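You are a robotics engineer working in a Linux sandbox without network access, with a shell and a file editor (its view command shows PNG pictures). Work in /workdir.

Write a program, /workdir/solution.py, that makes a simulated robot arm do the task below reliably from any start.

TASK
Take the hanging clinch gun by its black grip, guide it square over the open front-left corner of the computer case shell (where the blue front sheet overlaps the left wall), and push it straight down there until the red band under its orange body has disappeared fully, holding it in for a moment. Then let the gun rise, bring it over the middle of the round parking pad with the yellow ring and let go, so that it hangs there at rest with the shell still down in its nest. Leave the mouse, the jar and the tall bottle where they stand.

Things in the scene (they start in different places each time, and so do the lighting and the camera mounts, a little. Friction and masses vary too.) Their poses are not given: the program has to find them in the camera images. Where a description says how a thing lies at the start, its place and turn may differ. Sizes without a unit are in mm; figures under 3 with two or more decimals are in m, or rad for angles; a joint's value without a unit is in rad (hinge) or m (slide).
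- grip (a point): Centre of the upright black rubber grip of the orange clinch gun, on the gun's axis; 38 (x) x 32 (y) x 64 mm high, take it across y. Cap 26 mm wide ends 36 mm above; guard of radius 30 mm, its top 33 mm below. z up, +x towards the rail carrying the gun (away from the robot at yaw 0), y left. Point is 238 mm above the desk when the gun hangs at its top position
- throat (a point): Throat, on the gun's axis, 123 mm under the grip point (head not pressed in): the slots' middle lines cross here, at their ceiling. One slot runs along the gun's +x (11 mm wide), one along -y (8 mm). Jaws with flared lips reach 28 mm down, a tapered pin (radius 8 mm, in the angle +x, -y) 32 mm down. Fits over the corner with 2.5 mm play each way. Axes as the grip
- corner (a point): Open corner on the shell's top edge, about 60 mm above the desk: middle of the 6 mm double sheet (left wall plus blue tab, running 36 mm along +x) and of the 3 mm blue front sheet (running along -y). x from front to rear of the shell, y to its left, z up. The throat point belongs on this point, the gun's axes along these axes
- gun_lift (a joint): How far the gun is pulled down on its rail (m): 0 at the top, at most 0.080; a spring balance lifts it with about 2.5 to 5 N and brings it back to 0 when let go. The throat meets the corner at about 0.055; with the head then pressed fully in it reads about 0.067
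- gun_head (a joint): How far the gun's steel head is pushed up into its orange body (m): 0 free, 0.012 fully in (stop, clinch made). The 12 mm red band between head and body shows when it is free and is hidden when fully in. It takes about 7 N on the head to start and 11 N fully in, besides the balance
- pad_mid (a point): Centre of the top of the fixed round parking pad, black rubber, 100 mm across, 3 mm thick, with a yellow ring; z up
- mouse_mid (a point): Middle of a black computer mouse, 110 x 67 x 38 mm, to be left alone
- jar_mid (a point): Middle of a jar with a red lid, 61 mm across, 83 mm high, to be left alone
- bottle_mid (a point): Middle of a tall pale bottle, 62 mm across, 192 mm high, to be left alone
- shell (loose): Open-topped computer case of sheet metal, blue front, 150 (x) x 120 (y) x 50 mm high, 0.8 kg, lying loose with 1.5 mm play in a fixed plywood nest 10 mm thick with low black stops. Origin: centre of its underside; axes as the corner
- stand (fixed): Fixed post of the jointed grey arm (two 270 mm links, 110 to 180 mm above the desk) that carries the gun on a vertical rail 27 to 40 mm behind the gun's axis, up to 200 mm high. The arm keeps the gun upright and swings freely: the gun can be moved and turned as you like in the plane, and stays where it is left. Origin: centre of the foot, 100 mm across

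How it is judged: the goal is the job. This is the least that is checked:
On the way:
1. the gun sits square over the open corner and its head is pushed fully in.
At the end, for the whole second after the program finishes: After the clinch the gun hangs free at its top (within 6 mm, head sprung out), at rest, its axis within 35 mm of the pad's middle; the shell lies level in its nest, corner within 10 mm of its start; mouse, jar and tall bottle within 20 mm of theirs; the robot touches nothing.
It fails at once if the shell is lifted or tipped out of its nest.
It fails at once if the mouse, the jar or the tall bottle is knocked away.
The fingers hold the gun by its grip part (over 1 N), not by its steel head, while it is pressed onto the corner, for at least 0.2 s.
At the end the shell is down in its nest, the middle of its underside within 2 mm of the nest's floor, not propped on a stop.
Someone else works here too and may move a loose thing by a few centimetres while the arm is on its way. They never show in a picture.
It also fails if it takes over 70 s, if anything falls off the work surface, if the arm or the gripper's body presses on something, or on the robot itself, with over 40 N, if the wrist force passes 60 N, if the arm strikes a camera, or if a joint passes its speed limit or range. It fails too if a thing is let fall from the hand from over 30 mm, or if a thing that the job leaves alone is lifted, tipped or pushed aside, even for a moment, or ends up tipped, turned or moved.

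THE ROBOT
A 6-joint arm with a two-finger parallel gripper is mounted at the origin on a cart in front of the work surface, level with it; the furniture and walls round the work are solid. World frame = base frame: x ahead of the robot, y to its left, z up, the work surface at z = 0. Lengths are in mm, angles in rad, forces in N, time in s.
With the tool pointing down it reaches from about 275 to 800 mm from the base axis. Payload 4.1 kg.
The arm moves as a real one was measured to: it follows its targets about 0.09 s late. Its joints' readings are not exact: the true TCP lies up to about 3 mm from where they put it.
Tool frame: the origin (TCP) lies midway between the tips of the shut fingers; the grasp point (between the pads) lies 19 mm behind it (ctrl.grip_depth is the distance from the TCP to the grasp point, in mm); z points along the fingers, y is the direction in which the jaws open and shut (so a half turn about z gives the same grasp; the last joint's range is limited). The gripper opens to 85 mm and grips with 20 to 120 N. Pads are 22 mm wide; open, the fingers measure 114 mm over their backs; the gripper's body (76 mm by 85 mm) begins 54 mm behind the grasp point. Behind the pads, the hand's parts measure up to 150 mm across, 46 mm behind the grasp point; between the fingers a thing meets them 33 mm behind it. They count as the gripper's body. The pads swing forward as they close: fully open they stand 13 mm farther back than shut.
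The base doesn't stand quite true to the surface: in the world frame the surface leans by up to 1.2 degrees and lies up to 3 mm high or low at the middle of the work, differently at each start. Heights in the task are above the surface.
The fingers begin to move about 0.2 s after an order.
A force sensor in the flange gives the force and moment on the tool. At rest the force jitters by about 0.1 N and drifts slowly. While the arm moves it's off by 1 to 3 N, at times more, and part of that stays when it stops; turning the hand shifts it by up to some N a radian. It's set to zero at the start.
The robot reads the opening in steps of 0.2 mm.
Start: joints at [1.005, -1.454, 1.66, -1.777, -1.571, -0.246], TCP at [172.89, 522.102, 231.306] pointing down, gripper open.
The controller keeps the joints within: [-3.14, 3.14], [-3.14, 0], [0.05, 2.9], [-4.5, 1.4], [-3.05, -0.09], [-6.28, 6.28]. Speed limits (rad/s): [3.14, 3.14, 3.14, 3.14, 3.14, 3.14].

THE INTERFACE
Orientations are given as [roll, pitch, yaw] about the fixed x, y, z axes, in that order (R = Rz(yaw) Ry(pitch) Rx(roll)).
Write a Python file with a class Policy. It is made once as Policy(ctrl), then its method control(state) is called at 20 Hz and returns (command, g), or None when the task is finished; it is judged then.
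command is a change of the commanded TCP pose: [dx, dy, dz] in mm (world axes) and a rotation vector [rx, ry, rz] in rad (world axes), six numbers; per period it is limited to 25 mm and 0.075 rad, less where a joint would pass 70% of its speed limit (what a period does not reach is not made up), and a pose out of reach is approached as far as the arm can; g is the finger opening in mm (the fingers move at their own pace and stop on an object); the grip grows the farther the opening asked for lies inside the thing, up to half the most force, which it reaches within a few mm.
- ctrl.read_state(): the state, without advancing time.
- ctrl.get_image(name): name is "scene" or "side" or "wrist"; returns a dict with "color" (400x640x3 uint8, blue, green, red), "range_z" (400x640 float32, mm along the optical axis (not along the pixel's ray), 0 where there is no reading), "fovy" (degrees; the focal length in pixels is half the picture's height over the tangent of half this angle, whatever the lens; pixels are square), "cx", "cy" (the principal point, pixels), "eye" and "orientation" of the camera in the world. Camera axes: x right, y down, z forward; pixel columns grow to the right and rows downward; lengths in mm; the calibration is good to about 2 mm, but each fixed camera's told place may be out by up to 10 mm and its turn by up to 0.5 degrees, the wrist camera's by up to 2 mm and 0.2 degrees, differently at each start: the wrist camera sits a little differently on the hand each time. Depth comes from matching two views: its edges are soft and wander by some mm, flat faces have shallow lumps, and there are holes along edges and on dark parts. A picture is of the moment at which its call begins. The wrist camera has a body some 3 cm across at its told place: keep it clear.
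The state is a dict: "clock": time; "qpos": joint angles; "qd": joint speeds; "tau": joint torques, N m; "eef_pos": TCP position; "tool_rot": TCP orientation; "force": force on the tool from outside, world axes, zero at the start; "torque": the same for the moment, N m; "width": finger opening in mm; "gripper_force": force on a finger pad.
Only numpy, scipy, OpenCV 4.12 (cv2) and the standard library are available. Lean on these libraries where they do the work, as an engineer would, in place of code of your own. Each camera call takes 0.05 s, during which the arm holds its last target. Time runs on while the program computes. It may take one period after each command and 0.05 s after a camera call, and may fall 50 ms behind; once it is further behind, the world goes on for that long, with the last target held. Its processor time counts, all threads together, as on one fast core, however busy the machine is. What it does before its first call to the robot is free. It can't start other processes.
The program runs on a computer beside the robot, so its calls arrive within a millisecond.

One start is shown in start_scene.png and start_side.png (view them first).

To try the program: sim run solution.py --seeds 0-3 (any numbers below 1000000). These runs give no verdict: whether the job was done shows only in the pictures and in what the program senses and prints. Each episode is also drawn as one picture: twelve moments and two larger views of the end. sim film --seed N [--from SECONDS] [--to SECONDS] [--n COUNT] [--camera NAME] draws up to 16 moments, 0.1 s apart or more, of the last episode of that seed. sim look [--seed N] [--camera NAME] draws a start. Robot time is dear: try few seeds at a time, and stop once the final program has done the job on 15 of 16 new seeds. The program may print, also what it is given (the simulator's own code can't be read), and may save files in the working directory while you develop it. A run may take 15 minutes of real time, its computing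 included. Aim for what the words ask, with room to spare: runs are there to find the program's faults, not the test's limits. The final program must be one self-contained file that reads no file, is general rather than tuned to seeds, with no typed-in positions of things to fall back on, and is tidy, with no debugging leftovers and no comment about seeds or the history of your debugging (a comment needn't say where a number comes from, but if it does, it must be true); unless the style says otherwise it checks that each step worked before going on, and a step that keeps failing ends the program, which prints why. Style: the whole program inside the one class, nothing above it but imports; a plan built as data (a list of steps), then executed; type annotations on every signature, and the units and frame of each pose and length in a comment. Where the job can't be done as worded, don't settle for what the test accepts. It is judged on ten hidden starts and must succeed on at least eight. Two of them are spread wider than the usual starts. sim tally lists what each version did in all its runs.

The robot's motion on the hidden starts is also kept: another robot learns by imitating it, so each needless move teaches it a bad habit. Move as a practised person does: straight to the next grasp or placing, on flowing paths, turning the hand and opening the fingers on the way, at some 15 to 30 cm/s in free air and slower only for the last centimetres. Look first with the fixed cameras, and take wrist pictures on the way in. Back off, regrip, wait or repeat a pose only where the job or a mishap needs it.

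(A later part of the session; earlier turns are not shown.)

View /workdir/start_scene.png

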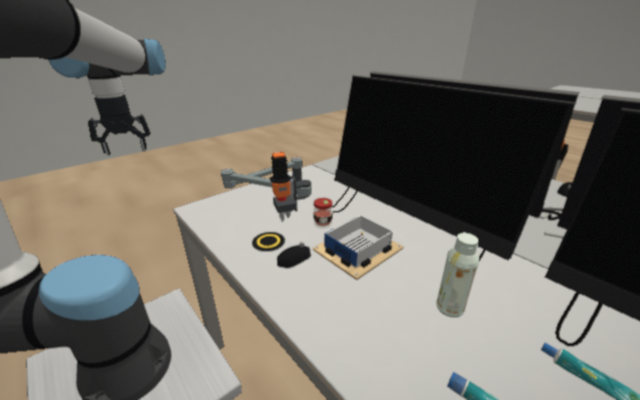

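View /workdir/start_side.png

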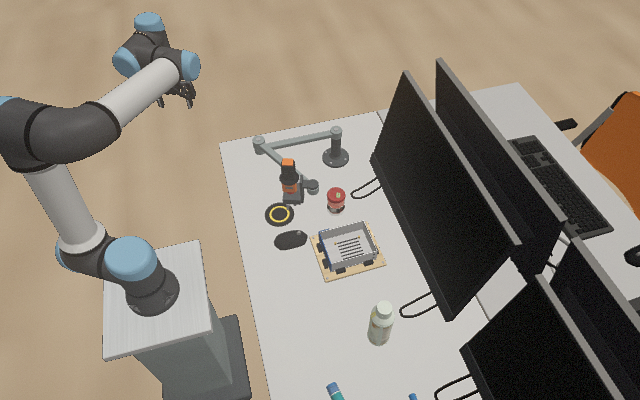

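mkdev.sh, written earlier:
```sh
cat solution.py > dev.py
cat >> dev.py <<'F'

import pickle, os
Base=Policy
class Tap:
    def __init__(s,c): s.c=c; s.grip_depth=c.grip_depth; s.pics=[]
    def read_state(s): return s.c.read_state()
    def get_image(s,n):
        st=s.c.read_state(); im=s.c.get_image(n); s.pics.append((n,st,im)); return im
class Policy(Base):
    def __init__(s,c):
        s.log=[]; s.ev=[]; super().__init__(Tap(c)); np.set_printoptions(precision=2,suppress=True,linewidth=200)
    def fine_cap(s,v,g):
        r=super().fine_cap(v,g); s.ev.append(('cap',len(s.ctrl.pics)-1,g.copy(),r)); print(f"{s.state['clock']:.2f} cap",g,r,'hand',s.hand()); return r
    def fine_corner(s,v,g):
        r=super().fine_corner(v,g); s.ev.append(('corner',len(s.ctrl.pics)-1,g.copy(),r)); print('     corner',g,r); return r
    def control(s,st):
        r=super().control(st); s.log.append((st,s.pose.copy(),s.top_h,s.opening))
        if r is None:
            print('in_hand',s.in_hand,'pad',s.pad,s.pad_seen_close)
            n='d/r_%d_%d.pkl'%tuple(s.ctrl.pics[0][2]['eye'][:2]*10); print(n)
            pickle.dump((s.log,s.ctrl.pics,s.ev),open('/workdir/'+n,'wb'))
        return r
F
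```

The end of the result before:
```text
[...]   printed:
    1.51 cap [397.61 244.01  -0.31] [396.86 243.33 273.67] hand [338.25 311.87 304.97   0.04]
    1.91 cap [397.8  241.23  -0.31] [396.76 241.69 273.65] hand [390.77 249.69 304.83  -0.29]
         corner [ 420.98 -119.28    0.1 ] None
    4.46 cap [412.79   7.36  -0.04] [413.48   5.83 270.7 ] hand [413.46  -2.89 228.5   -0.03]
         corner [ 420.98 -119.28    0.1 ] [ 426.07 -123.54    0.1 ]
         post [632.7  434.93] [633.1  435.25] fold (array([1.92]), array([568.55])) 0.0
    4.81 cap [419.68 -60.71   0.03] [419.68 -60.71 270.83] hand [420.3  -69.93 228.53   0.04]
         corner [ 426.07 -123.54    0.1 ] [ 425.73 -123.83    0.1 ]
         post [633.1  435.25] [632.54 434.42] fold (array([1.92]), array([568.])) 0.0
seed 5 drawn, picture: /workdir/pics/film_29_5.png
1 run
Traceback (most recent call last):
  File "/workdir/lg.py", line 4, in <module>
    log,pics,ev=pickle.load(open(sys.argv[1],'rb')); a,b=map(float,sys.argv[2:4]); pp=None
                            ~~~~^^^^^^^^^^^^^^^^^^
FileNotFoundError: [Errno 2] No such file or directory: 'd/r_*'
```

```bash
cd /workdir; python3 - <<'E'
m=open('mkdev.sh').read()
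m=m.replace("        if r is None:\n","        if np.linalg.norm(st['force'])>45: r=None\n        if r is None:\n")
open('mkdev.sh','w').write(m)
E
sh mkdev.sh; rm d/r_*; sim run dev.py --seeds 104 | head -2; python3 lg.py d/r_* 4.3 11; mv d/r_* d/h104.pkl; sim run dev.py --seeds 5 | head -2; python3 lg.py d/r_* 4.6 11; mv d/r_* d/h5.pkl
```

View /workdir/pics/film_29_5.png

View /workdir/pics/film_27_104.png

```text
seed 104: ran (8.25 s, 0.05 s of it while the program computed)
  peaks (forces smoothed over 0.04 s; joint_speed as a share of its limit): {'wrist_N': 44.88, 'joint_speed': 0.2}
4.30 [515.7  53.7 228.6] v 219 yaw-0.13 cl2.8 [-2.2 -0.   2.7] [0.3 0.  0.1] w31.3 g59
4.35 [520.9  43.9 228.4] v 222 yaw-0.14 cl2.8 [-2.  -0.8  2.8] [0.2 0.  0.1] w31.3 g59
4.45 [528.5  29.  228.1] v 168 yaw-0.17 cl2.8 [-3.1  1.8  2.9] [0.8 0.4 0.1] w31.3 g59
4.50 [531.8  22.9 228.1] v 139 yaw-0.18 cl2.8 [-2.9  0.6  1.8] [0.5 0.3 0.1] w31.3 g59
4.55 [536.2  14.6 228. ] v 187 yaw-0.19 cl2.8 [-2.8 -1.8  2.3] [-0.1  0.3  0.4] w31.3 g59
4.60 [540.5   6.4 227.9] v 185 yaw-0.21 cl2.8 [-3.2 -3.3  2.2] [-0.4  0.5  0.7] w31.3 g60
4.65 [544.1  -0.6 227.8] v 158 yaw-0.22 cl3.4 [-4.6 -4.8  3.1] [-0.8  0.8  1.1] w31.3 g60
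4.70 [546.9  -5.8 227.7] v 119 yaw-0.24 cl4.6 [-6.5 -6.3  4.5] [-1.   1.1  1.4] w31.3 g60
4.75 [548.9  -9.3 227.4] v  80 yaw-0.25 cl6.4 [-7.2 -7.4 10.4] [-1.1  1.3  1.7] w31.3 g61
4.80 [550.1 -11.2 226.9] v  45 yaw-0.25 cl8.8 [-6.6 -7.  17.3] [-1.   1.4  1.8] w31.3 g62
4.85 [550.6 -11.9 225.9] v  28 yaw-0.26 cl11.8 [-8.  -7.1 18.4] [-1.   1.6  1.9] w31.3 g62
4.90 [550.7 -12.1 224. ] v  39 yaw-0.26 cl15.3 [-8.8 -6.9 18.6] [-1.   1.8  2. ] w31.3 g62
4.95 [550.8 -12.1 221.5] v  50 yaw-0.26 cl18.7 [-8.8 -7.2 19. ] [-1.1  1.8  2. ] w31.3 g63
5.00 [550.8 -12.1 218.4] v  61 yaw-0.26 cl21.6 [-8.6 -7.3 19.3] [-1.1  1.8  2. ] w31.3 g63
5.05 [550.8 -12.  215. ] v  67 yaw-0.26 cl24.1 [-8.3 -7.8 18.9] [-1.1  1.8  2. ] w31.3 g63
5.10 [550.7 -12.  211.9] v  63 yaw-0.26 cl26.4 [-8.3 -7.8 18.4] [-1.1  1.8  2. ] w31.3 g63
5.15 [550.7 -11.9 209.1] v  56 yaw-0.26 cl28.6 [-8.1 -7.6 18.3] [-1.   1.8  2. ] w31.3 g63
5.20 [550.7 -11.9 206.7] v  49 yaw-0.26 cl30.9 [-8.2 -6.8 18.6] [-1.   1.8  2. ] w31.3 g63
5.25 [550.7 -11.9 204.4] v  46 yaw-0.26 cl33.1 [-8.3 -6.9 18.6] [-1.   1.8  2. ] w31.3 g63
5.30 [550.7 -11.8 202.1] v  45 yaw-0.26 cl35.4 [-8.8 -7.5 19.1] [-1.   1.8  2. ] w31.3 g63
5.35 [550.7 -11.8 199.9] v  45 yaw-0.26 cl37.6 [-8.3 -7.3 19.3] [-0.9  1.7  2. ] w31.3 g63
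5.40 [550.7 -11.8 197.6] v  45 yaw-0.26 cl39.9 [-8.  -7.1 19. ] [-0.9  1.7  2. ] w31.3 g63
5.45 [550.7 -11.8 195.4] v  46 yaw-0.26 cl42.1 [-7.8 -6.4 18.8] [-0.9  1.7  1.9] w31.3 g62
5.50 [550.7 -11.8 193.1] v  45 yaw-0.26 cl44.4 [-7.6 -6.4 18.5] [-0.9  1.7  1.9] w31.3 g62
5.55 [550.6 -11.7 190.8] v  45 yaw-0.26 cl46.6 [-7.7 -6.4 17.1] [-0.9  1.6  1.8] w31.3 g62
5.60 [550.6 -11.7 188.6] v  45 yaw-0.26 cl48.9 [-6.8 -6.2 16.7] [-0.8  1.5  1.7] w31.3 g62
5.65 [550.6 -11.6 186.2] v  46 yaw-0.26 cl51.1 [-6.8 -6.  16.8] [-0.8  1.4  1.6] w31.3 g62
5.70 [550.6 -11.6 183.9] v  46 yaw-0.26 cl53.4 [-6.5 -5.1 15.7] [-0.7  1.3  1.4] w31.3 g61
5.75 [550.6 -11.5 181.6] v  47 yaw-0.26 cl55.6 [-0.2 -2.4  6.2] [ 0.4 -0.4  0.6] w31.3 g60
5.80 [550.5 -11.2 178.9] v  54 yaw-0.26 cl57.9 [-1.6 -0.2  4.7] [0.2 0.1 0. ] w31.3 g60
5.85 [550.4 -11.1 176.4] v  49 yaw-0.26 cl59.9 [-0.8 -0.6  5.1] [0. 0. 0.] w31.3 g60
5.90 [550.5 -11.2 174.3] v  43 yaw-0.26 cl61.6 [-2.3  0.2 12.6] [0.2 0.6 0. ] w31.3 g61
5.95 [550.6 -11.2 172.4] v  37 yaw-0.26 cl63.0 [-2.4  0.1 12.8] [0.2 0.5 0. ] w31.3 g61
6.00 [550.6 -11.1 170.7] v  35 yaw-0.26 cl64.2 [-2.7  0.1 13.5] [ 0.2  0.6 -0. ] w31.3 g61
6.05 [550.6 -11.1 169.2] v  30 yaw-0.26 cl65.1 [-2.6 -0.1 14.4] [0.2 0.6 0. ] w31.3 g61
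6.10 [550.6 -11.1 167.9] v  25 yaw-0.26 cl65.8 [-2.6 -0.4 14.4] [0.2 0.6 0. ] w31.3 g61
6.15 [550.6 -11.1 166.9] v  21 yaw-0.26 cl66.4 [-3.3 -0.  14.8] [ 0.2  0.7 -0. ] w31.3 g61
6.20 [550.6 -11.1 166. ] v  17 yaw-0.26 cl66.9 [-2.9 -0.  14.9] [ 0.2  0.7 -0. ] w31.3 g61
6.25 [550.6 -11.1 165.4] v  13 yaw-0.26 cl67.3 [-3.6  0.  15.3] [ 0.2  0.7 -0. ] w31.3 g61
6.30 [550.6 -11.1 164.8] v  11 yaw-0.26 cl67.7 [-3.1 -0.2 15.5] [0.2 0.8 0. ] w31.3 g61
6.35 [550.6 -11.1 164.4] v   9 yaw-0.26 cl68.0 [-3.5  0.1 15.8] [ 0.2  0.8 -0. ] w31.3 g61
6.40 [550.7 -11.1 164. ] v   7 yaw-0.26 cl68.3 [-3.1 -0.  15.9] [ 0.2  0.7 -0. ] w31.3 g61
6.45 [550.7 -11.1 163.7] v   6 yaw-0.26 cl68.6 [-3.2 -0.  16.2] [ 0.2  0.8 -0. ] w31.3 g61
6.50 [550.7 -11.1 163.4] v   6 yaw-0.26 cl68.9 [-3.6  0.2 16.4] [ 0.2  0.8 -0. ] w31.3 g61
6.55 [550.7 -11.1 163.2] v   4 yaw-0.26 cl69.2 [-4.2  0.4 21.2] [0.3 1.  0. ] w31.3 g62
6.60 [550.8 -11.1 163.1] v   3 yaw-0.26 cl69.5 [-4.7  0.1 24.2] [0.4 1.2 0. ] w31.3 g62
6.65 [550.9 -11.1 163.1] v   2 yaw-0.26 cl69.8 [-5.3  0.6 27.4] [ 0.4  1.4 -0. ] w31.3 g62
6.70 [551.  -11.1 163. ] v   2 yaw-0.26 cl70.1 [-5.6  0.8 30.1] [0.5 1.6 0. ] w31.3 g63
6.75 [551.1 -11.2 162.9] v   2 yaw-0.26 cl70.4 [-6.1  1.1 33.4] [ 0.5  1.8 -0. ] w31.3 g63
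6.80 [551.2 -11.2 162.9] v   3 yaw-0.26 cl70.7 [-7.1  0.9 36.6] [0.5 2.  0. ] w31.3 g63
6.85 [551.3 -11.2 162.8] v   2 yaw-0.26 cl71.0 [-7.6  1.1 39.4] [ 0.6  2.2 -0. ] w31.3 g64
6.90 [551.4 -11.2 162.8] v   2 yaw-0.26 cl71.0 [-8.2  1.5 42.5] [ 0.7  2.4 -0. ] w31.3 g64
6.95 [551.5 -11.2 162.7] v   2 yaw-0.26 cl71.0 [-8.7  1.5 44.9] [ 0.7  2.6 -0. ] w31.3 g64
seed 5: ran (5.25 s, 0.06 s of it while the program computed)
  peaks (forces smoothed over 0.04 s; joint_speed as a share of its limit): {'wrist_N': 60.09, 'joint_speed': 0.25}
4.61 [414.  -20.1 226.9] v 142 yaw-0.01 cl3.2 [2.9 3.1 2. ] [ 0.6 -0.2  0. ] w31.3 g59
4.66 [414.8 -29.9 226.8] v 197 yaw-0.00 cl3.2 [4.  1.4 2.3] [ 0.4 -0.3 -0. ] w31.3 g59
4.71 [415.8 -40.8 226.6] v 218 yaw0.01 cl3.2 [2.7 1.5 2.8] [ 0.4 -0.3  0. ] w31.3 g59
4.76 [417.1 -52.  226.4] v 226 yaw0.02 cl3.2 [3.  2.2 2.7] [ 0.4 -0.3  0. ] w31.3 g59
4.81 [418.6 -63.3 226.2] v 230 yaw0.03 cl3.1 [2.5 2.1 2.2] [ 0.6 -0.4  0.1] w31.3 g59
4.91 [420.7 -80.6 225.9] v 174 yaw0.05 cl3.1 [2.3 3.  2.3] [ 0.7 -0.3  0.1] w31.3 g60
4.96 [421.7 -87.4 225.7] v 137 yaw0.06 cl3.1 [ 3.8 12.8  2.8] [ 3.1 -0.7  0.6] w31.3 g60
5.01 [422.9 -96.  225.5] v 175 yaw0.07 cl3.1 [ 9.4 25.   3.6] [ 6.8 -2.   1.6] w31.3 g62
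5.06 [ 424.3 -103.7  225.2] v 155 yaw0.08 cl3.1 [17.9 44.2  5.7] [11.6 -4.   2.9] w31.3 g101
```

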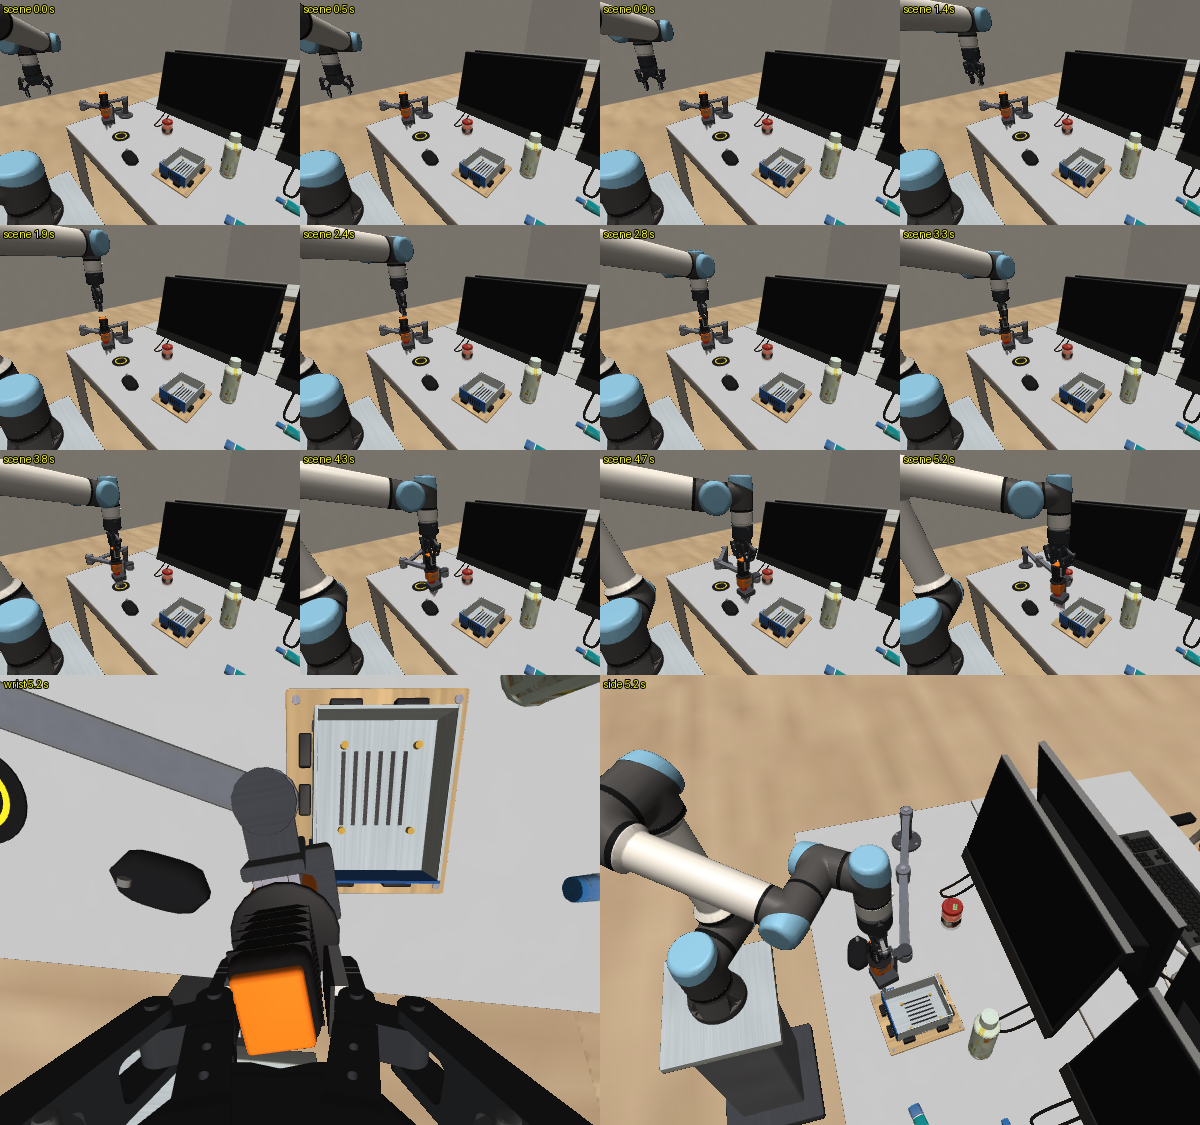

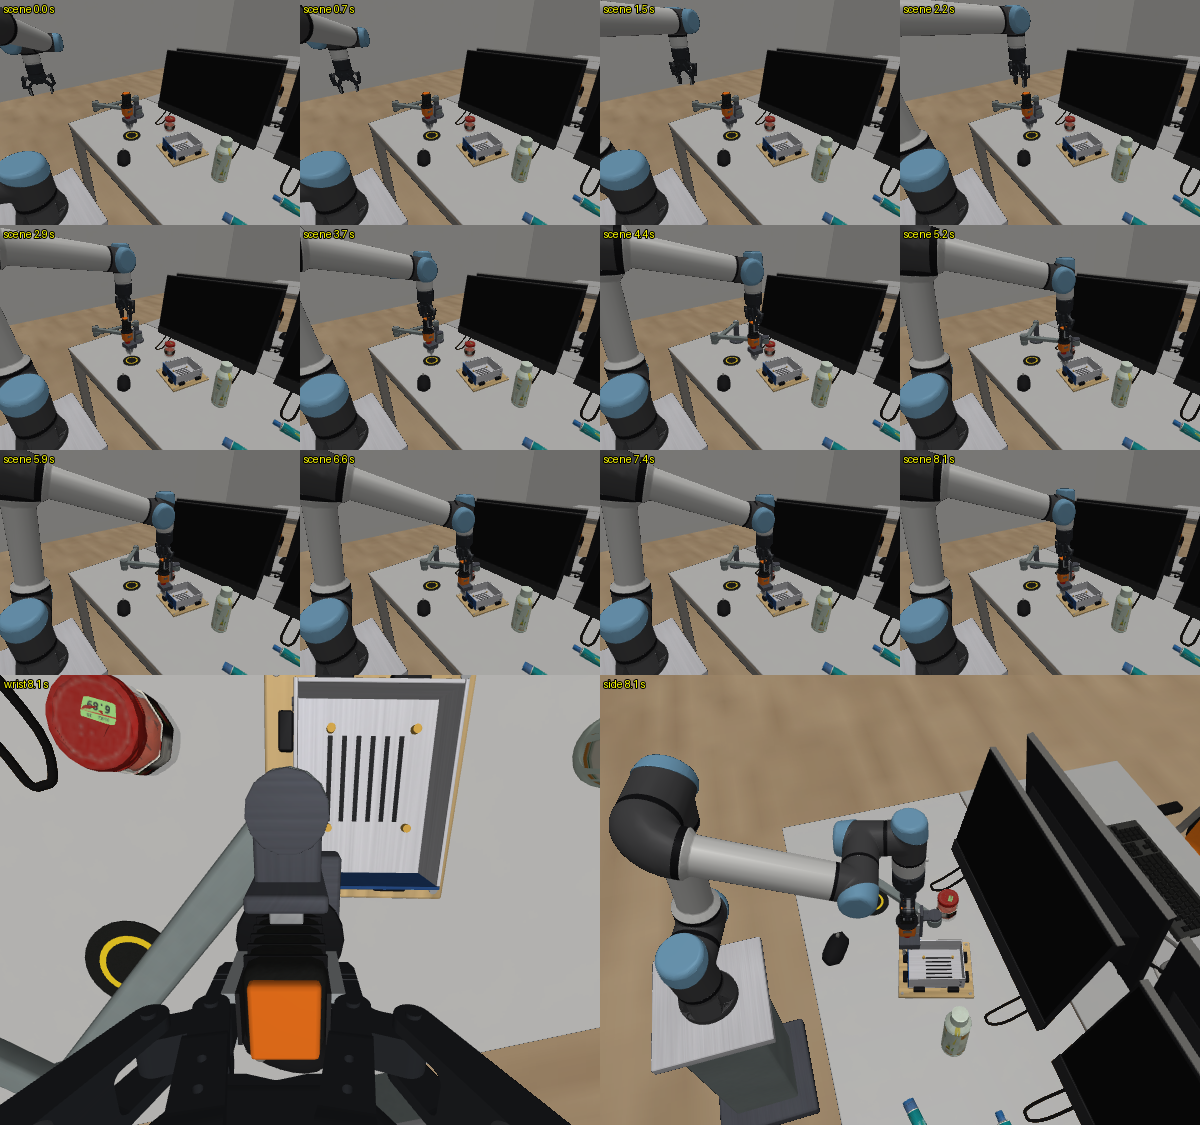

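```bash
cd /workdir; cat > cal.py <<'E'
from off import *
import glob
def refine(p,v,hub,gun,lo,hi):
    e=p.follow_link([v],hub,gun,165.); w=(e-hub)/270
    q=v.points[v.valid&(abs(v.height-165)<5)][:,:2]-hub; al=q@w; ac=q@[-w[1],w[0]]
    m=(al>lo)&(al<hi)&(abs(ac)<25); return hub+270*p.turn(ac[m].mean()/al[m].mean())@w
for f in ['d/h104.pkl','d/old/r_3445_-6992.pkl','d/old/r_3417_-7386.pkl','d/old/r_3119_-7039.pkl','d/h5.pkl','d/old/r_3259_-7194.pkl']:
    log,pics,ev=pickle.load(open(f,'rb'))
    p=Policy(C({n:im for n,st,im in pics[:2]},pics[0][1])); list(p.survey()); post0=p.post.copy()
    on=[l for l in log if l[0]['torque'][2]>0.3]
    if not on: on=[min(log,key=lambda l:l[0]['eef_pos'][1])]
    st,pose=on[0][:2]; g=p.to_desk(st['eef_pos'],pose[4:])[:2]; yaw=st['tool_rot'][2:]
    print(f,st['torque'],st['force'],post0,p.linkage(g,yaw))
    for k,i,gg,r in [e for e in ev if e[0]=='cap'][1:4]:
        p.ctrl=C({'wrist':pics[i][2]},pics[i][1]); v=p.look('wrist'); hub=r[:2]+70*p.turn(gg[2])[:,0]; o=[]
        for e in (p.follow_link([v],hub,r[:2],165.),refine(p,v,hub,r[:2],45,120),refine(p,v,hub,r[:2],45,160)):
            inner=post0-e; p.post=e+270*inner/np.linalg.norm(inner); o.append(np.ravel(p.linkage(g,yaw)))
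        print('    ',o,pics[i][1]['torque'][2].round(1))
E
python3 cal.py
```

```text
d/h104.pkl [-0.052  0.319  0.408] [-2.782 -1.759  2.344] [660.228 359.018] (array([0.699]), array([359.952]))
     [array([  0.703, 360.02 ]), array([  0.707, 360.069]), array([  0.708, 360.078])] -0.0
     [array([  0.715, 361.646]), array([  0.713, 361.492]), array([  0.715, 361.705])] 0.1
     [array([  0.744, 367.027]), array([  0.72 , 363.209]), array([  0.721, 363.461])] 0.1
d/old/r_3445_-6992.pkl [0.141 0.386 0.385] [-2.946 -1.452  3.045] [660.228 359.018] (array([0.703]), array([324.68]))
     [array([  0.709, 324.87 ]), array([  0.713, 325.028]), array([  0.714, 325.054])] 0.0
     [array([  0.721, 326.782]), array([  0.72 , 326.664]), array([  0.721, 326.793])] 0.0
     [array([  0.765, 335.047]), array([  0.727, 328.591]), array([  0.728, 328.706])] 1.0
d/old/r_3417_-7386.pkl [-0.243  0.511  0.604] [-1.939 -0.84   3.193] [622.27  312.289] (array([0.694]), array([264.205]))
     [array([  0.695, 264.265]), array([  0.684, 263.759]), array([  0.687, 263.907])] -0.0
     [array([  0.707, 265.153]), array([  0.696, 264.385]), array([  0.7  , 264.634])] 0.1
     [array([  0.77 , 274.348]), array([  0.755, 272.3  ]), array([  0.749, 271.623])] 3.7
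d/old/r_3119_-7039.pkl [-0.234  0.429  0.352] [-1.43   0.113  3.527] [635.013 415.632] (array([0.712]), array([278.725]))
     [array([  0.72 , 279.354]), array([  0.718, 279.182]), array([  0.72, 279.33])] 0.0
     [array([  0.72 , 279.384]), array([  0.724, 279.732]), array([  0.723, 279.674])] 0.1
     [array([  0.726, 280.647]), array([  0.728, 280.896]), array([  0.728, 280.898])] 0.1
d/h5.pkl [ 3.096 -0.712  0.588] [ 3.841 12.753  2.829] [632.703 434.932] (array([1.736]), array([532.953]))
     [array([  1.754, 533.63 ]), array([  1.745, 533.295]), array([  1.746, 533.317])] -0.1
     [array([  1.742, 533.371]), array([  1.752, 534.101]), array([  1.756, 534.416])] -0.1
     [array([  1.73 , 532.468]), array([  1.742, 533.417]), array([  1.745, 533.653])] 0.1
d/old/r_3259_-7194.pkl [ 0.213 -0.075 -0.013] [-1.316 -0.593  4.432] [661.159 373.593] (array([1.638]), array([525.932]))
     [array([  1.613, 524.024]), array([  1.61 , 523.819]), array([  1.613, 524.06 ])] -0.0
     [array([  1.574, 518.972]), array([  1.57 , 518.483]), array([  1.574, 518.935])] -0.0
     [array([  1.558, 516.293]), array([  1.561, 516.714]), array([  1.563, 517.009])] 0.0
```

```bash
cd /workdir; python3 - <<'E'
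s=open('solution.py').read()
def rep(a,b):
    global s
    assert s.count(a)==1,a
    s=s.replace(a,b)
a=s.index("    LEAST_FOLD ="); b=s.index("    # Shell:")
s=s[:a]+'''    # Its limits. The fold is the angle at the hub between gun and outer link, the span is from hub to post.
    LEAST_FOLD = 0.76  # the link is just clear of the gun's body (rad)
    LEAST_SPAN = 90.0  # the rail is clear of the post (mm)
    MOST_SPAN = 530.0  # the arm is stretched (mm)

'''+s[b:]
rep("JAW_SKEW = 0.2 ","JAW_SKEW = 0.22 ")
rep('''    FULL_LIFT =''','''    UNDER_LIFT = 60.0  # the gun's body and guard have passed below the outer link
    FULL_LIFT =''')
rep("GRASP_ABOVE_GRIP = 12.0  # along the gun's axis; keeps the cap off the palm","GRASP_ABOVE_GRIP = 16.0  # keeps the cap off the palm and the fingertips above the outer link")
rep("    # Forces (N).","    # Forces (N) and torque (N m).")
rep("    BUMP_FORCE = 20.0\n","    BUMP_FORCE = 20.0\n    RUB_TORQUE = 0.4  # about the gun's axis\n")
rep('''("bring the gun square to this corner", self.check_squareness, 1, None)''','''("fit the gun to this corner", self.check_stand, 1, None)''')
a=s.index("    def check_squareness"); b=s.index("    def reach(self)")
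s=s[:a]+'''    def check_stand(self) -> Motion:
        """Make sure that the jointed arm can bring the gun's jaws onto the corner at all."""
        yield
        if self.least_skew() < self.JAW_SKEW + 0.08:  # allowing for the fixed cameras' error
            return None
        (fold,), (span,) = self.linkage(self.corner[:2], self.corner[2:])
        if span > self.MOST_SPAN:
            return f"the corner lies {span - self.MOST_SPAN:.0f} mm beyond the reach of the stand"
        return f"the stand's link stops the gun {np.degrees(self.LEAST_FOLD - fold):.0f} degrees short of square"

'''+s[b:]
a=s.index("    def clinch(self)"); b=s.index("        yield from self.wait(0.3)")
s=s[:a]+'''    def clinch(self) -> Motion:
        """Push the head fully in on the corner, hold it there and check how the gun sits."""
        rest = self.state["force"][2]
        fault = yield from self.push()
        if fault is not None:
            return fault
'''+s[b:]
rep("self.state[\"force\"][2] - rest[2]\n        off","self.state[\"force\"][2] - rest\n        off")
rep('''    def holding(self)''','''    def push(self) -> Motion:
        """Go straight down, yielding where a lip touches, until the head meets its stop.

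        A gun that the outer link keeps from being square is turned square once it is below the link.
        """
        start = rest = self.state["force"].copy()
        (fold,), _ = self.linkage(self.corner[:2], self.corner[2:])
        seat, speed = self.seat(), 0.0
        beside_link = fold < self.LEAST_FOLD + 0.1
        to_square = beside_link and abs(seat[2] - self.corner[2]) > 0.02
        while True:
            lift = self.top_h - self.hand()[2]
            if lift < self.PIN_LIFT - 2.0:  # nothing touches the shell yet
                rest = (rest + self.state["force"]) / 2
                if beside_link and self.elbow_side * self.state["torque"][2] > self.RUB_TORQUE:
                    self.spare_fold += 0.04
                    return "the stand's link rubs on the gun"
                if rest[2] - start[2] > self.JAM_FORCE:
                    return "the gun does not slide down its rail"
            force = self.state["force"] - rest
            if force[2] > self.PRESS_FORCE or lift > self.FULL_LIFT + 5.0:
                return None
            on_lip = self.PIN_LIFT < lift < self.SEAT_LIFT - 4.0 and force[2] > self.TOUCH_FORCE
            if on_lip and force[2] > self.JAM_FORCE:
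                return f"the jaws caught {self.SEAT_LIFT - lift:.0f} mm short of the seat"
            if to_square and self.entry is None and lift > self.UNDER_LIFT:
                self.entry = self.goal[[0, 1, 3]]
                self.move_across(self.entry + self.corner - seat, self.CARRY_SPEED)
            limit = np.interp(self.top_h - self.pose[2],
                              [self.PIN_LIFT - 8.0, self.PIN_LIFT, self.SEAT_LIFT + 2.0, self.FULL_LIFT + 0.5],
                              [70.0, 45.0, 45.0, 6.0])
            speed = min(speed + 12.0, 10.0 if on_lip else limit)
            give = np.clip(0.15 * force[:2], -0.5, 0.5) if on_lip else np.zeros(2)  # desk x, y (mm)
            self.add_stroke(np.r_[give, -speed * self.PERIOD, np.zeros(4)], self.PERIOD)
            yield

    def holding(self)''')
rep('''well above the rim."""
''','''well above the rim."""
        if self.entry is not None:  # turn back first, or the gun's body would hook under the link
            self.move_to_height(self.top_h - self.UNDER_LIFT - 3.0, 30.0)
            self.move_across(self.entry, self.CARRY_SPEED)
            self.entry = None
            yield from self.settle()
''')
rep('''        self.cap_top = self.CAP_H''','''        self.spare_fold = 0.0  # added to the least fold if the link is felt to rub (rad)
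        self.entry = None  # the TCP's place before the gun was turned square below the link
        self.cap_top = self.CAP_H''')
a=s.index("    def least_skew"); b=s.index("    def parking_yaw")
s=s[:a]+'''    def least_skew(self) -> float:
        """How far from square (rad) the gun must be for the jointed arm to let it over the corner; mostly 0."""
        skews = np.arange(0.0, 1.0, 0.005)
        folds, spans = self.linkage(self.corner[:2], self.corner[2] + self.elbow_side * skews)
        return float(skews[(folds >= self.LEAST_FOLD + self.spare_fold) & (spans <= self.MOST_SPAN)].min(initial=1.0))

    def seat(self) -> np.ndarray:
        """The gun's place for the push: on the corner, and as square to it as the jointed arm allows."""
        yaw = self.corner[2] + self.elbow_side * min(self.least_skew(), self.JAW_SKEW)
        return np.r_[self.corner[:2] + (self.turn(self.corner[2]) - self.turn(yaw)) @ self.JAW_MID, yaw]

'''+s[b:]
rep("slack >= min(20.0, slack.max())","slack >= min(15.0, slack.max())")
a=s.index("        inner = self.post - self.follow"); b=s.index("        miss = self.LINK")
s=s[:a]+'''        way = (self.follow_link([view], hub, gun[:2], self.OUTER_LINK_H) - hub) / self.LINK
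        top = view.points[view.valid & (np.abs(view.height - self.OUTER_LINK_H) < 5.0)][:, :2] - hub
        top = top[(np.abs(top @ way - 85.0) < 40.0) & (np.abs(top @ [-way[1], way[0]]) < 25.0)]
        if len(top) < 30:
            return
        way = top.mean(axis=0) / np.linalg.norm(top.mean(axis=0))
        inner = self.post - hub - self.LINK * way
'''+s[b:]
open('solution.py','w').write(s)
E
awk 'length>120{print FILENAME": "FNR}' solution.py; sh mkdev.sh; sim run dev.py --seeds 104; python3 lg.py d/r_* 4.5 9.3; mv d/r_* d/h104.pkl; sim run dev.py --seeds 5
```

```text
seed 104: ran (12.5 s, 0.05 s of it while the program computed)
  peaks (forces smoothed over 0.04 s; joint_speed as a share of its limit): {'wrist_N': 29.47, 'joint_speed': 0.2}
  printed:
    1.85 cap [459.56 160.54  -0.02] [459.04 159.68 274.97] hand [398.48 227.65 305.05   0.24]
    2.25 cap [459.55 158.94  -0.02] [458.79 158.7  275.  ] hand [452.77 165.5  304.52   0.  ]
         corner [549.11 -10.9   -0.26] [550.69  -9.28  -0.28]
    4.00 cap [492.55  95.3   -0.06] [492.79  95.04 272.41] hand [497.46  85.97 232.58  -0.07]
         corner [550.69  -9.28  -0.28] [549.81  -9.55  -0.28]
         post [660.23 359.02] [664.93 359.97] fold (array([0.65]), array([391.78])) 0.135
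    4.30 cap [518.75  45.6   -0.09] [518.61  45.49 272.58] hand [523.31  36.56 232.59  -0.1 ]
         corner [549.81  -9.55  -0.28] [549.51  -9.97  -0.28]
         post [664.93 359.97] [666.   360.45] fold (array([0.66]), array([392.65])) 0.125
    6.90 cap [550.51 -10.19  -0.28] [550.27 -10.12 208.09] hand [550.49  -9.79 167.9   -0.28]
         corner [549.51  -9.97  -0.28] [549.11  -9.72  -0.28]
    Pressed with 27 N: 66.9 mm down, 1.2 mm and 0.2 degrees off the corner.
    11.15 cap [494.73 186.08   0.11] [493.95 186.25 275.02] hand [493.9  186.36 305.07   0.1 ]
    The gun hangs 0.3 mm from the pad's middle, -0.0 mm down.
    Corner clinched and gun parked.
    in_hand [ 0.13 -0.37] pad [494. 186.] True
    d/r_3445_-6992.pkl
seed 104 drawn, picture: /workdir/pics/film_32_104.png
1 run
4.50 [535.   14.4 232. ] v 187 yaw-0.12 cl2.7 [-1.3 -1.7  2. ] [ 0.1 -0.   0. ] w31.1 g59
4.55 [539.3   6.2 232. ] v 184 yaw-0.13 cl2.7 [-0.7 -2.1  2.9] [-0.1 -0.1  0. ] w31.1 g59
4.60 [542.8  -0.7 231.9] v 156 yaw-0.14 cl3.3 [-0.2 -2.   2.2] [-0.2 -0.2 -0. ] w31.1 g59
4.65 [545.5  -5.9 231.7] v 117 yaw-0.15 cl4.5 [-0.5 -2.1  2.6] [-0.2 -0.2  0. ] w31.1 g59
4.70 [547.2  -9.3 231.4] v  76 yaw-0.15 cl6.3 [-1.2 -2.1  2.8] [-0.2 -0.2  0. ] w31.1 g59
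4.75 [548.1 -11.1 230.5] v  44 yaw-0.15 cl8.7 [-1.2 -1.9  3.9] [-0.1 -0.1  0. ] w31.1 g59
4.80 [548.5 -11.8 229. ] v  33 yaw-0.15 cl11.7 [-0.6 -1.1  4.8] [ 0. -0.  0.] w31.1 g59
4.85 [548.5 -11.9 226.9] v  42 yaw-0.15 cl15.2 [-1.7 -0.9  4.3] [0.1 0.  0. ] w31.1 g59
4.90 [548.6 -11.9 224.4] v  52 yaw-0.15 cl18.7 [-1.9 -0.9  4.4] [0.1 0.  0. ] w31.1 g59
4.95 [548.6 -11.8 221.2] v  63 yaw-0.15 cl21.6 [-1.6 -1.1  3.9] [0.1 0.  0. ] w31.1 g59
5.00 [548.5 -11.8 217.9] v  67 yaw-0.15 cl24.1 [-1.3 -1.   4. ] [ 0. -0. -0.] w31.1 g59
5.05 [548.5 -11.7 214.7] v  64 yaw-0.15 cl26.3 [-0.9 -1.3  3.9] [ 0.1 -0.1 -0. ] w31.1 g60
5.10 [548.5 -11.7 212. ] v  55 yaw-0.15 cl28.6 [-1.  -1.4  3.7] [ 0.1 -0.   0. ] w31.1 g60
5.15 [548.5 -11.7 209.5] v  49 yaw-0.15 cl30.8 [-0.9 -1.1  3.9] [ 0.1 -0.  -0. ] w31.1 g60
5.20 [548.5 -11.6 207.3] v  46 yaw-0.15 cl33.1 [-0.9 -0.5  4.2] [ 0.1 -0.   0. ] w31.1 g60
5.25 [548.4 -11.6 205. ] v  45 yaw-0.15 cl35.3 [-1.1 -0.7  4.2] [ 0.1 -0.   0. ] w31.1 g60
5.30 [548.4 -11.6 202.8] v  45 yaw-0.15 cl37.6 [-1.6 -1.2  4.8] [0.1 0.  0. ] w31.1 g60
5.35 [548.4 -11.6 200.5] v  45 yaw-0.15 cl39.8 [-1.2 -1.1  5. ] [0.1 0.  0. ] w31.1 g60
5.40 [548.4 -11.6 198.3] v  45 yaw-0.15 cl42.1 [-1.  -1.   4.9] [0.1 0.  0. ] w31.1 g60
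5.45 [548.4 -11.6 196. ] v  45 yaw-0.15 cl44.3 [-0.9 -0.5  5. ] [0.1 0.  0. ] w31.1 g60
5.50 [548.4 -11.5 193.8] v  45 yaw-0.15 cl46.6 [-0.9 -0.6  5. ] [0.1 0.  0. ] w31.1 g60
5.55 [548.4 -11.5 191.6] v  45 yaw-0.15 cl48.8 [-1.3 -0.8  4.1] [0.1 0.  0. ] w31.1 g60
5.60 [548.4 -11.5 189.3] v  45 yaw-0.15 cl51.1 [-0.7 -0.9  4.4] [0.1 0.  0. ] w31.1 g60
5.65 [548.4 -11.5 187.1] v  45 yaw-0.15 cl53.3 [-1.1 -1.1  5.3] [0.1 0.  0. ] w31.1 g60
5.70 [548.4 -11.5 184.8] v  44 yaw-0.15 cl55.6 [-1.5 -0.8  5.4] [0.1 0.  0. ] w31.1 g60
5.75 [548.4 -11.4 182.6] v  45 yaw-0.15 cl57.8 [-1.3 -0.9  5.2] [0.1 0.  0. ] w31.1 g60
5.80 [548.3 -11.4 180.3] v  45 yaw-0.15 cl59.9 [-1.4 -0.3  5.1] [0.1 0.  0. ] w31.1 g60
5.85 [548.4 -11.4 178.2] v  42 yaw-0.15 cl61.6 [-2.2  0.2 12.7] [0.2 0.5 0. ] w31.1 g60
5.90 [548.5 -11.4 176.4] v  37 yaw-0.15 cl63.0 [-1.9  0.3 13.2] [0.2 0.5 0. ] w31.1 g61
5.95 [548.6 -11.4 174.6] v  36 yaw-0.15 cl64.2 [-2.5  0.3 13.4] [0.3 0.6 0. ] w31.1 g61
6.00 [548.6 -11.4 173.2] v  30 yaw-0.15 cl65.1 [-2.4  0.3 13.9] [ 0.3  0.5 -0. ] w31.1 g61
6.05 [548.6 -11.4 171.9] v  25 yaw-0.15 cl65.8 [-2.7  0.2 14.8] [0.3 0.6 0. ] w31.1 g61
6.10 [548.6 -11.4 170.8] v  21 yaw-0.15 cl66.4 [-2.4 -0.2 14.7] [0.3 0.6 0. ] w31.1 g61
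6.15 [548.8 -11.4 170. ] v  16 yaw-0.16 cl66.9 [-2.7 -0.  15. ] [0.2 0.5 0. ] w31.1 g61
6.20 [549.1 -11.4 169.4] v  15 yaw-0.18 cl67.3 [-2.  -0.2 15. ] [0.2 0.4 0. ] w31.1 g61
6.25 [549.6 -11.4 168.8] v  15 yaw-0.20 cl67.7 [-3.  -0.3 15.6] [0.1 0.4 0.1] w31.1 g61
6.30 [550.2 -11.4 168.4] v  14 yaw-0.23 cl68.0 [-1.8 -1.  15.5] [0.1 0.4 0. ] w31.1 g61
6.35 [550.7 -11.4 168. ] v  12 yaw-0.25 cl68.3 [-2.  -0.6 15.9] [0.1 0.4 0. ] w31.1 g61
6.40 [551.  -11.3 167.7] v   9 yaw-0.27 cl68.6 [-1.6 -0.9 16.2] [0.1 0.4 0. ] w31.1 g61
6.45 [551.1 -11.3 167.4] v   7 yaw-0.27 cl68.9 [-2.1 -1.  16.4] [0.1 0.4 0. ] w31.1 g61
6.50 [551.2 -11.4 167.2] v   5 yaw-0.28 cl69.2 [-3.6 -0.4 21. ] [0.2 0.8 0. ] w31.1 g61
6.55 [551.3 -11.4 167.1] v   2 yaw-0.28 cl69.5 [-4.6 -0.1 24.7] [0.3 1.2 0. ] w31.1 g62
6.60 [551.4 -11.4 167.1] v   2 yaw-0.28 cl69.5 [-5.4 -0.3 27.8] [0.3 1.4 0. ] w31.1 g62
6.65 [551.5 -11.4 167. ] v   2 yaw-0.28 cl69.5 [-5.9  0.2 30.2] [0.4 1.6 0. ] w31.1 g62
6.70 [551.5 -11.4 167. ] v   1 yaw-0.28 cl69.5 [-5.7  0.3 30. ] [0.4 1.6 0. ] w31.1 g63
6.75 [551.5 -11.4 167. ] v   1 yaw-0.28 cl69.5 [-5.6  0.2 29.9] [0.4 1.6 0. ] w31.1 g63
6.80 [551.5 -11.4 167. ] v   1 yaw-0.28 cl69.5 [-6.   0.  29.9] [ 0.3  1.6 -0. ] w31.1 g63
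6.85 [551.5 -11.4 167. ] v   0 yaw-0.28 cl69.5 [-5.8  0.2 29.7] [ 0.4  1.6 -0. ] w31.1 g63
6.90 [551.5 -11.4 167. ] v   0 yaw-0.28 cl69.5 [-5.7  0.3 29.7] [ 0.4  1.6 -0. ] w31.1 g63
7.10 [551.5 -11.4 167. ] v   0 yaw-0.28 cl69.5 [-5.9  0.  29.6] [0.4 1.6 0. ] w31.1 g63
7.15 [551.5 -11.4 167. ] v   0 yaw-0.28 cl69.5 [-5.7  0.2 30. ] [ 0.4  1.6 -0. ] w31.1 g63
7.20 [551.5 -11.4 167. ] v   0 yaw-0.28 cl69.2 [-5.7  0.1 29.6] [0.4 1.6 0. ] w31.1 g63
7.30 [551.5 -11.4 167. ] v   0 yaw-0.28 cl69.1 [-5.9  0.1 29.9] [ 0.4  1.6 -0. ] w31.1 g63
7.35 [551.5 -11.4 167. ] v   1 yaw-0.28 cl68.7 [-5.3  0.  28.9] [ 0.4  1.5 -0.1] w31.1 g63
7.40 [551.4 -11.4 167.1] v   2 yaw-0.27 cl68.0 [-3.1 -0.6 25.5] [ 0.2  0.8 -0.1] w31.1 g62
7.45 [551.2 -11.5 167.2] v   4 yaw-0.26 cl67.2 [-0.5 -0.9 19.3] [ 0.   0.1 -0.1] w31.1 g62
7.50 [550.8 -11.5 167.3] v   9 yaw-0.25 cl66.1 [-0.1 -1.8 15.3] [ 0.  -0.2 -0. ] w31.1 g61
7.55 [550.3 -11.4 167.8] v  14 yaw-0.23 cl65.1 [ 0.1 -1.3 15. ] [ 0.  -0.1 -0. ] w31.1 g61
7.60 [549.9 -11.5 168.7] v  20 yaw-0.20 cl64.2 [ 0.2 -1.9 14.8] [ 0.1 -0.1 -0. ] w31.1 g61
7.65 [549.4 -11.4 169.6] v  21 yaw-0.18 cl63.6 [-0.1 -1.2 14.7] [ 0.1 -0.  -0. ] w31.1 g61
7.70 [549.1 -11.5 170.5] v  19 yaw-0.17 cl63.2 [-1.  -1.6 14. ] [ 0.2  0.2 -0. ] w31.1 g61
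7.75 [548.8 -11.4 171.3] v  15 yaw-0.16 cl63.0 [-1.6 -1.1 13.7] [ 0.3  0.3 -0.1] w31.1 g61
7.80 [548.7 -11.4 171.8] v  10 yaw-0.15 cl63.0 [-2.2 -0.4 13.4] [ 0.3  0.4 -0.1] w31.1 g61
7.85 [548.7 -11.4 172. ] v   5 yaw-0.15 cl63.0 [-2.2 -0.5 13.1] [ 0.3  0.4 -0.1] w31.1 g61
7.90 [548.7 -11.4 172.1] v   2 yaw-0.15 cl63.0 [-1.9 -0.4 13.1] [ 0.3  0.4 -0.1] w31.1 g61
7.95 [548.7 -11.4 172.2] v   1 yaw-0.15 cl62.9 [-1.9 -0.9 13.3] [ 0.3  0.3 -0.1] w31.1 g61
8.00 [548.7 -11.4 172.2] v   0 yaw-0.15 cl62.5 [-2.  -0.9 13.2] [ 0.3  0.3 -0.1] w31.1 g61
8.05 [548.7 -11.4 172.2] v   1 yaw-0.15 cl61.3 [-1.6 -0.5 13.1] [ 0.3  0.2 -0.1] w31.1 g61
8.10 [548.6 -11.4 172.5] v   6 yaw-0.15 cl59.1 [-1.8 -0.9 12.4] [ 0.2  0.2 -0.1] w31.1 g61
8.15 [548.6 -11.4 173.3] v  16 yaw-0.15 cl55.8 [-1.  -0.7 11.6] [ 0.2  0.1 -0.1] w31.1 g61
8.20 [548.6 -11.4 174.9] v  33 yaw-0.15 cl51.6 [-0.3 -0.8 11.5] [ 0.2  0.  -0.1] w31.1 g61
8.25 [548.6 -11.4 177.5] v  52 yaw-0.15 cl46.6 [-0.9 -0.8 10.6] [ 0.1 -0.1 -0.1] w31.1 g60
8.30 [548.5 -11.5 181. ] v  69 yaw-0.15 cl41.2 [-1.6 -0.8  2. ] [ 0.1  0.1 -0. ] w31.1 g60
8.35 [548.2 -11.4 185. ] v  82 yaw-0.15 cl35.7 [-1.7 -1.2  1.6] [ 0.1 -0.  -0. ] w31.1 g60
8.40 [548.3 -11.5 190. ] v 100 yaw-0.15 cl30.3 [-1.7 -1.1  1.9] [ 0.1 -0.  -0. ] w31.1 g60
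8.45 [548.3 -11.5 195.4] v 107 yaw-0.15 cl24.8 [-1.7 -1.7  1.7] [ 0. -0. -0.] w31.1 g60
8.50 [548.4 -11.6 200.8] v 108 yaw-0.15 cl19.4 [-1.5 -1.9  1.4] [ 0.1 -0.   0. ] w31.1 g60
8.55 [548.4 -11.6 206.2] v 108 yaw-0.15 cl14.4 [-0.6 -1.2  2.4] [ 0.  0. -0.] w31.1 g60
8.60 [548.4 -11.7 211.6] v 108 yaw-0.15 cl10.2 [-1.1 -1.4  1.8] [0.1 0.  0. ] w31.1 g60
8.65 [548.5 -11.7 216.8] v 103 yaw-0.15 cl6.9 [-1.  -0.5  2.2] [0.1 0.  0. ] w31.1 g60
8.70 [548.5 -11.8 221.4] v  92 yaw-0.15 cl4.7 [-1.5 -1.   2.5] [0. 0. 0.] w31.1 g60
8.75 [548.5 -11.7 225.2] v  76 yaw-0.15 cl3.5 [-0.9 -2.   3.6] [-0.1 -0.  -0. ] w31.1 g60
8.80 [548.4 -11.2 228. ] v  58 yaw-0.15 cl3.1 [-1.5 -2.8  3.2] [-0.2 -0.1 -0. ] w31.1 g60
8.85 [548.   -9.5 229.9] v  50 yaw-0.15 cl3.0 [-1.3 -3.7  2.4] [-0.3 -0.1 -0. ] w31.1 g60
8.90 [547.1  -6.2 230.8] v  71 yaw-0.14 cl3.0 [-0.1 -3.5  2.8] [-0.4 -0.1 -0. ] w31.1 g60
8.95 [545.6  -0.9 231.2] v 110 yaw-0.14 cl3.0 [-1.2 -3.6  3.1] [-0.4 -0.1 -0. ] w31.1 g60
9.00 [543.6   6.4 231.4] v 151 yaw-0.13 cl3.0 [-0.9 -3.2  3.4] [-0.4 -0.1 -0. ] w31.1 g60
9.05 [541.2  15.4 231.5] v 187 yaw-0.12 cl3.0 [ 0.2 -3.4  2.9] [-0.3 -0.1 -0. ] w31.1 g60
9.10 [538.5  25.6 231.6] v 211 yaw-0.10 cl3.0 [-0.7 -2.6  2.6] [-0.1 -0.1 -0. ] w31.1 g60
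9.15 [535.6  36.3 231.7] v 222 yaw-0.09 cl3.0 [-0.8 -2.8  3.3] [-0.  -0.1 -0.1] w31.1 g60
9.20 [532.6  47.2 231.9] v 225 yaw-0.08 cl3.0 [-0.7 -1.7  3.7] [-0.  -0.1 -0.1] w31.1 g60
9.25 [529.7  58.1 232. ] v 226 yaw-0.06 cl3.0 [ 0.4 -1.7  3.2] [ 0.  -0.1 -0. ] w31.1 g60
9.30 [526.7  69.  232.2] v 226 yaw-0.05 cl3.0 [-0.8 -0.3  3.2] [ 0.  -0.1 -0.1] w31.1 g60
seed 5: ran (1.56 s, 0.06 s of it while the program computed)
  peaks (forces smoothed over 0.04 s; joint_speed as a share of its limit): {'wrist_N': 0.02, 'joint_speed': 0.0}
  printed:
    fit the gun to this corner, try 1: the corner lies 35 mm beyond the reach of the stand
    Giving up: could not fit the gun to this corner.
    in_hand [0. 0.] pad [462. 238.] False
    d/r_3342_-7304.pkl
seed 5 drawn, picture: /workdir/pics/film_33_5.png
1 run
```

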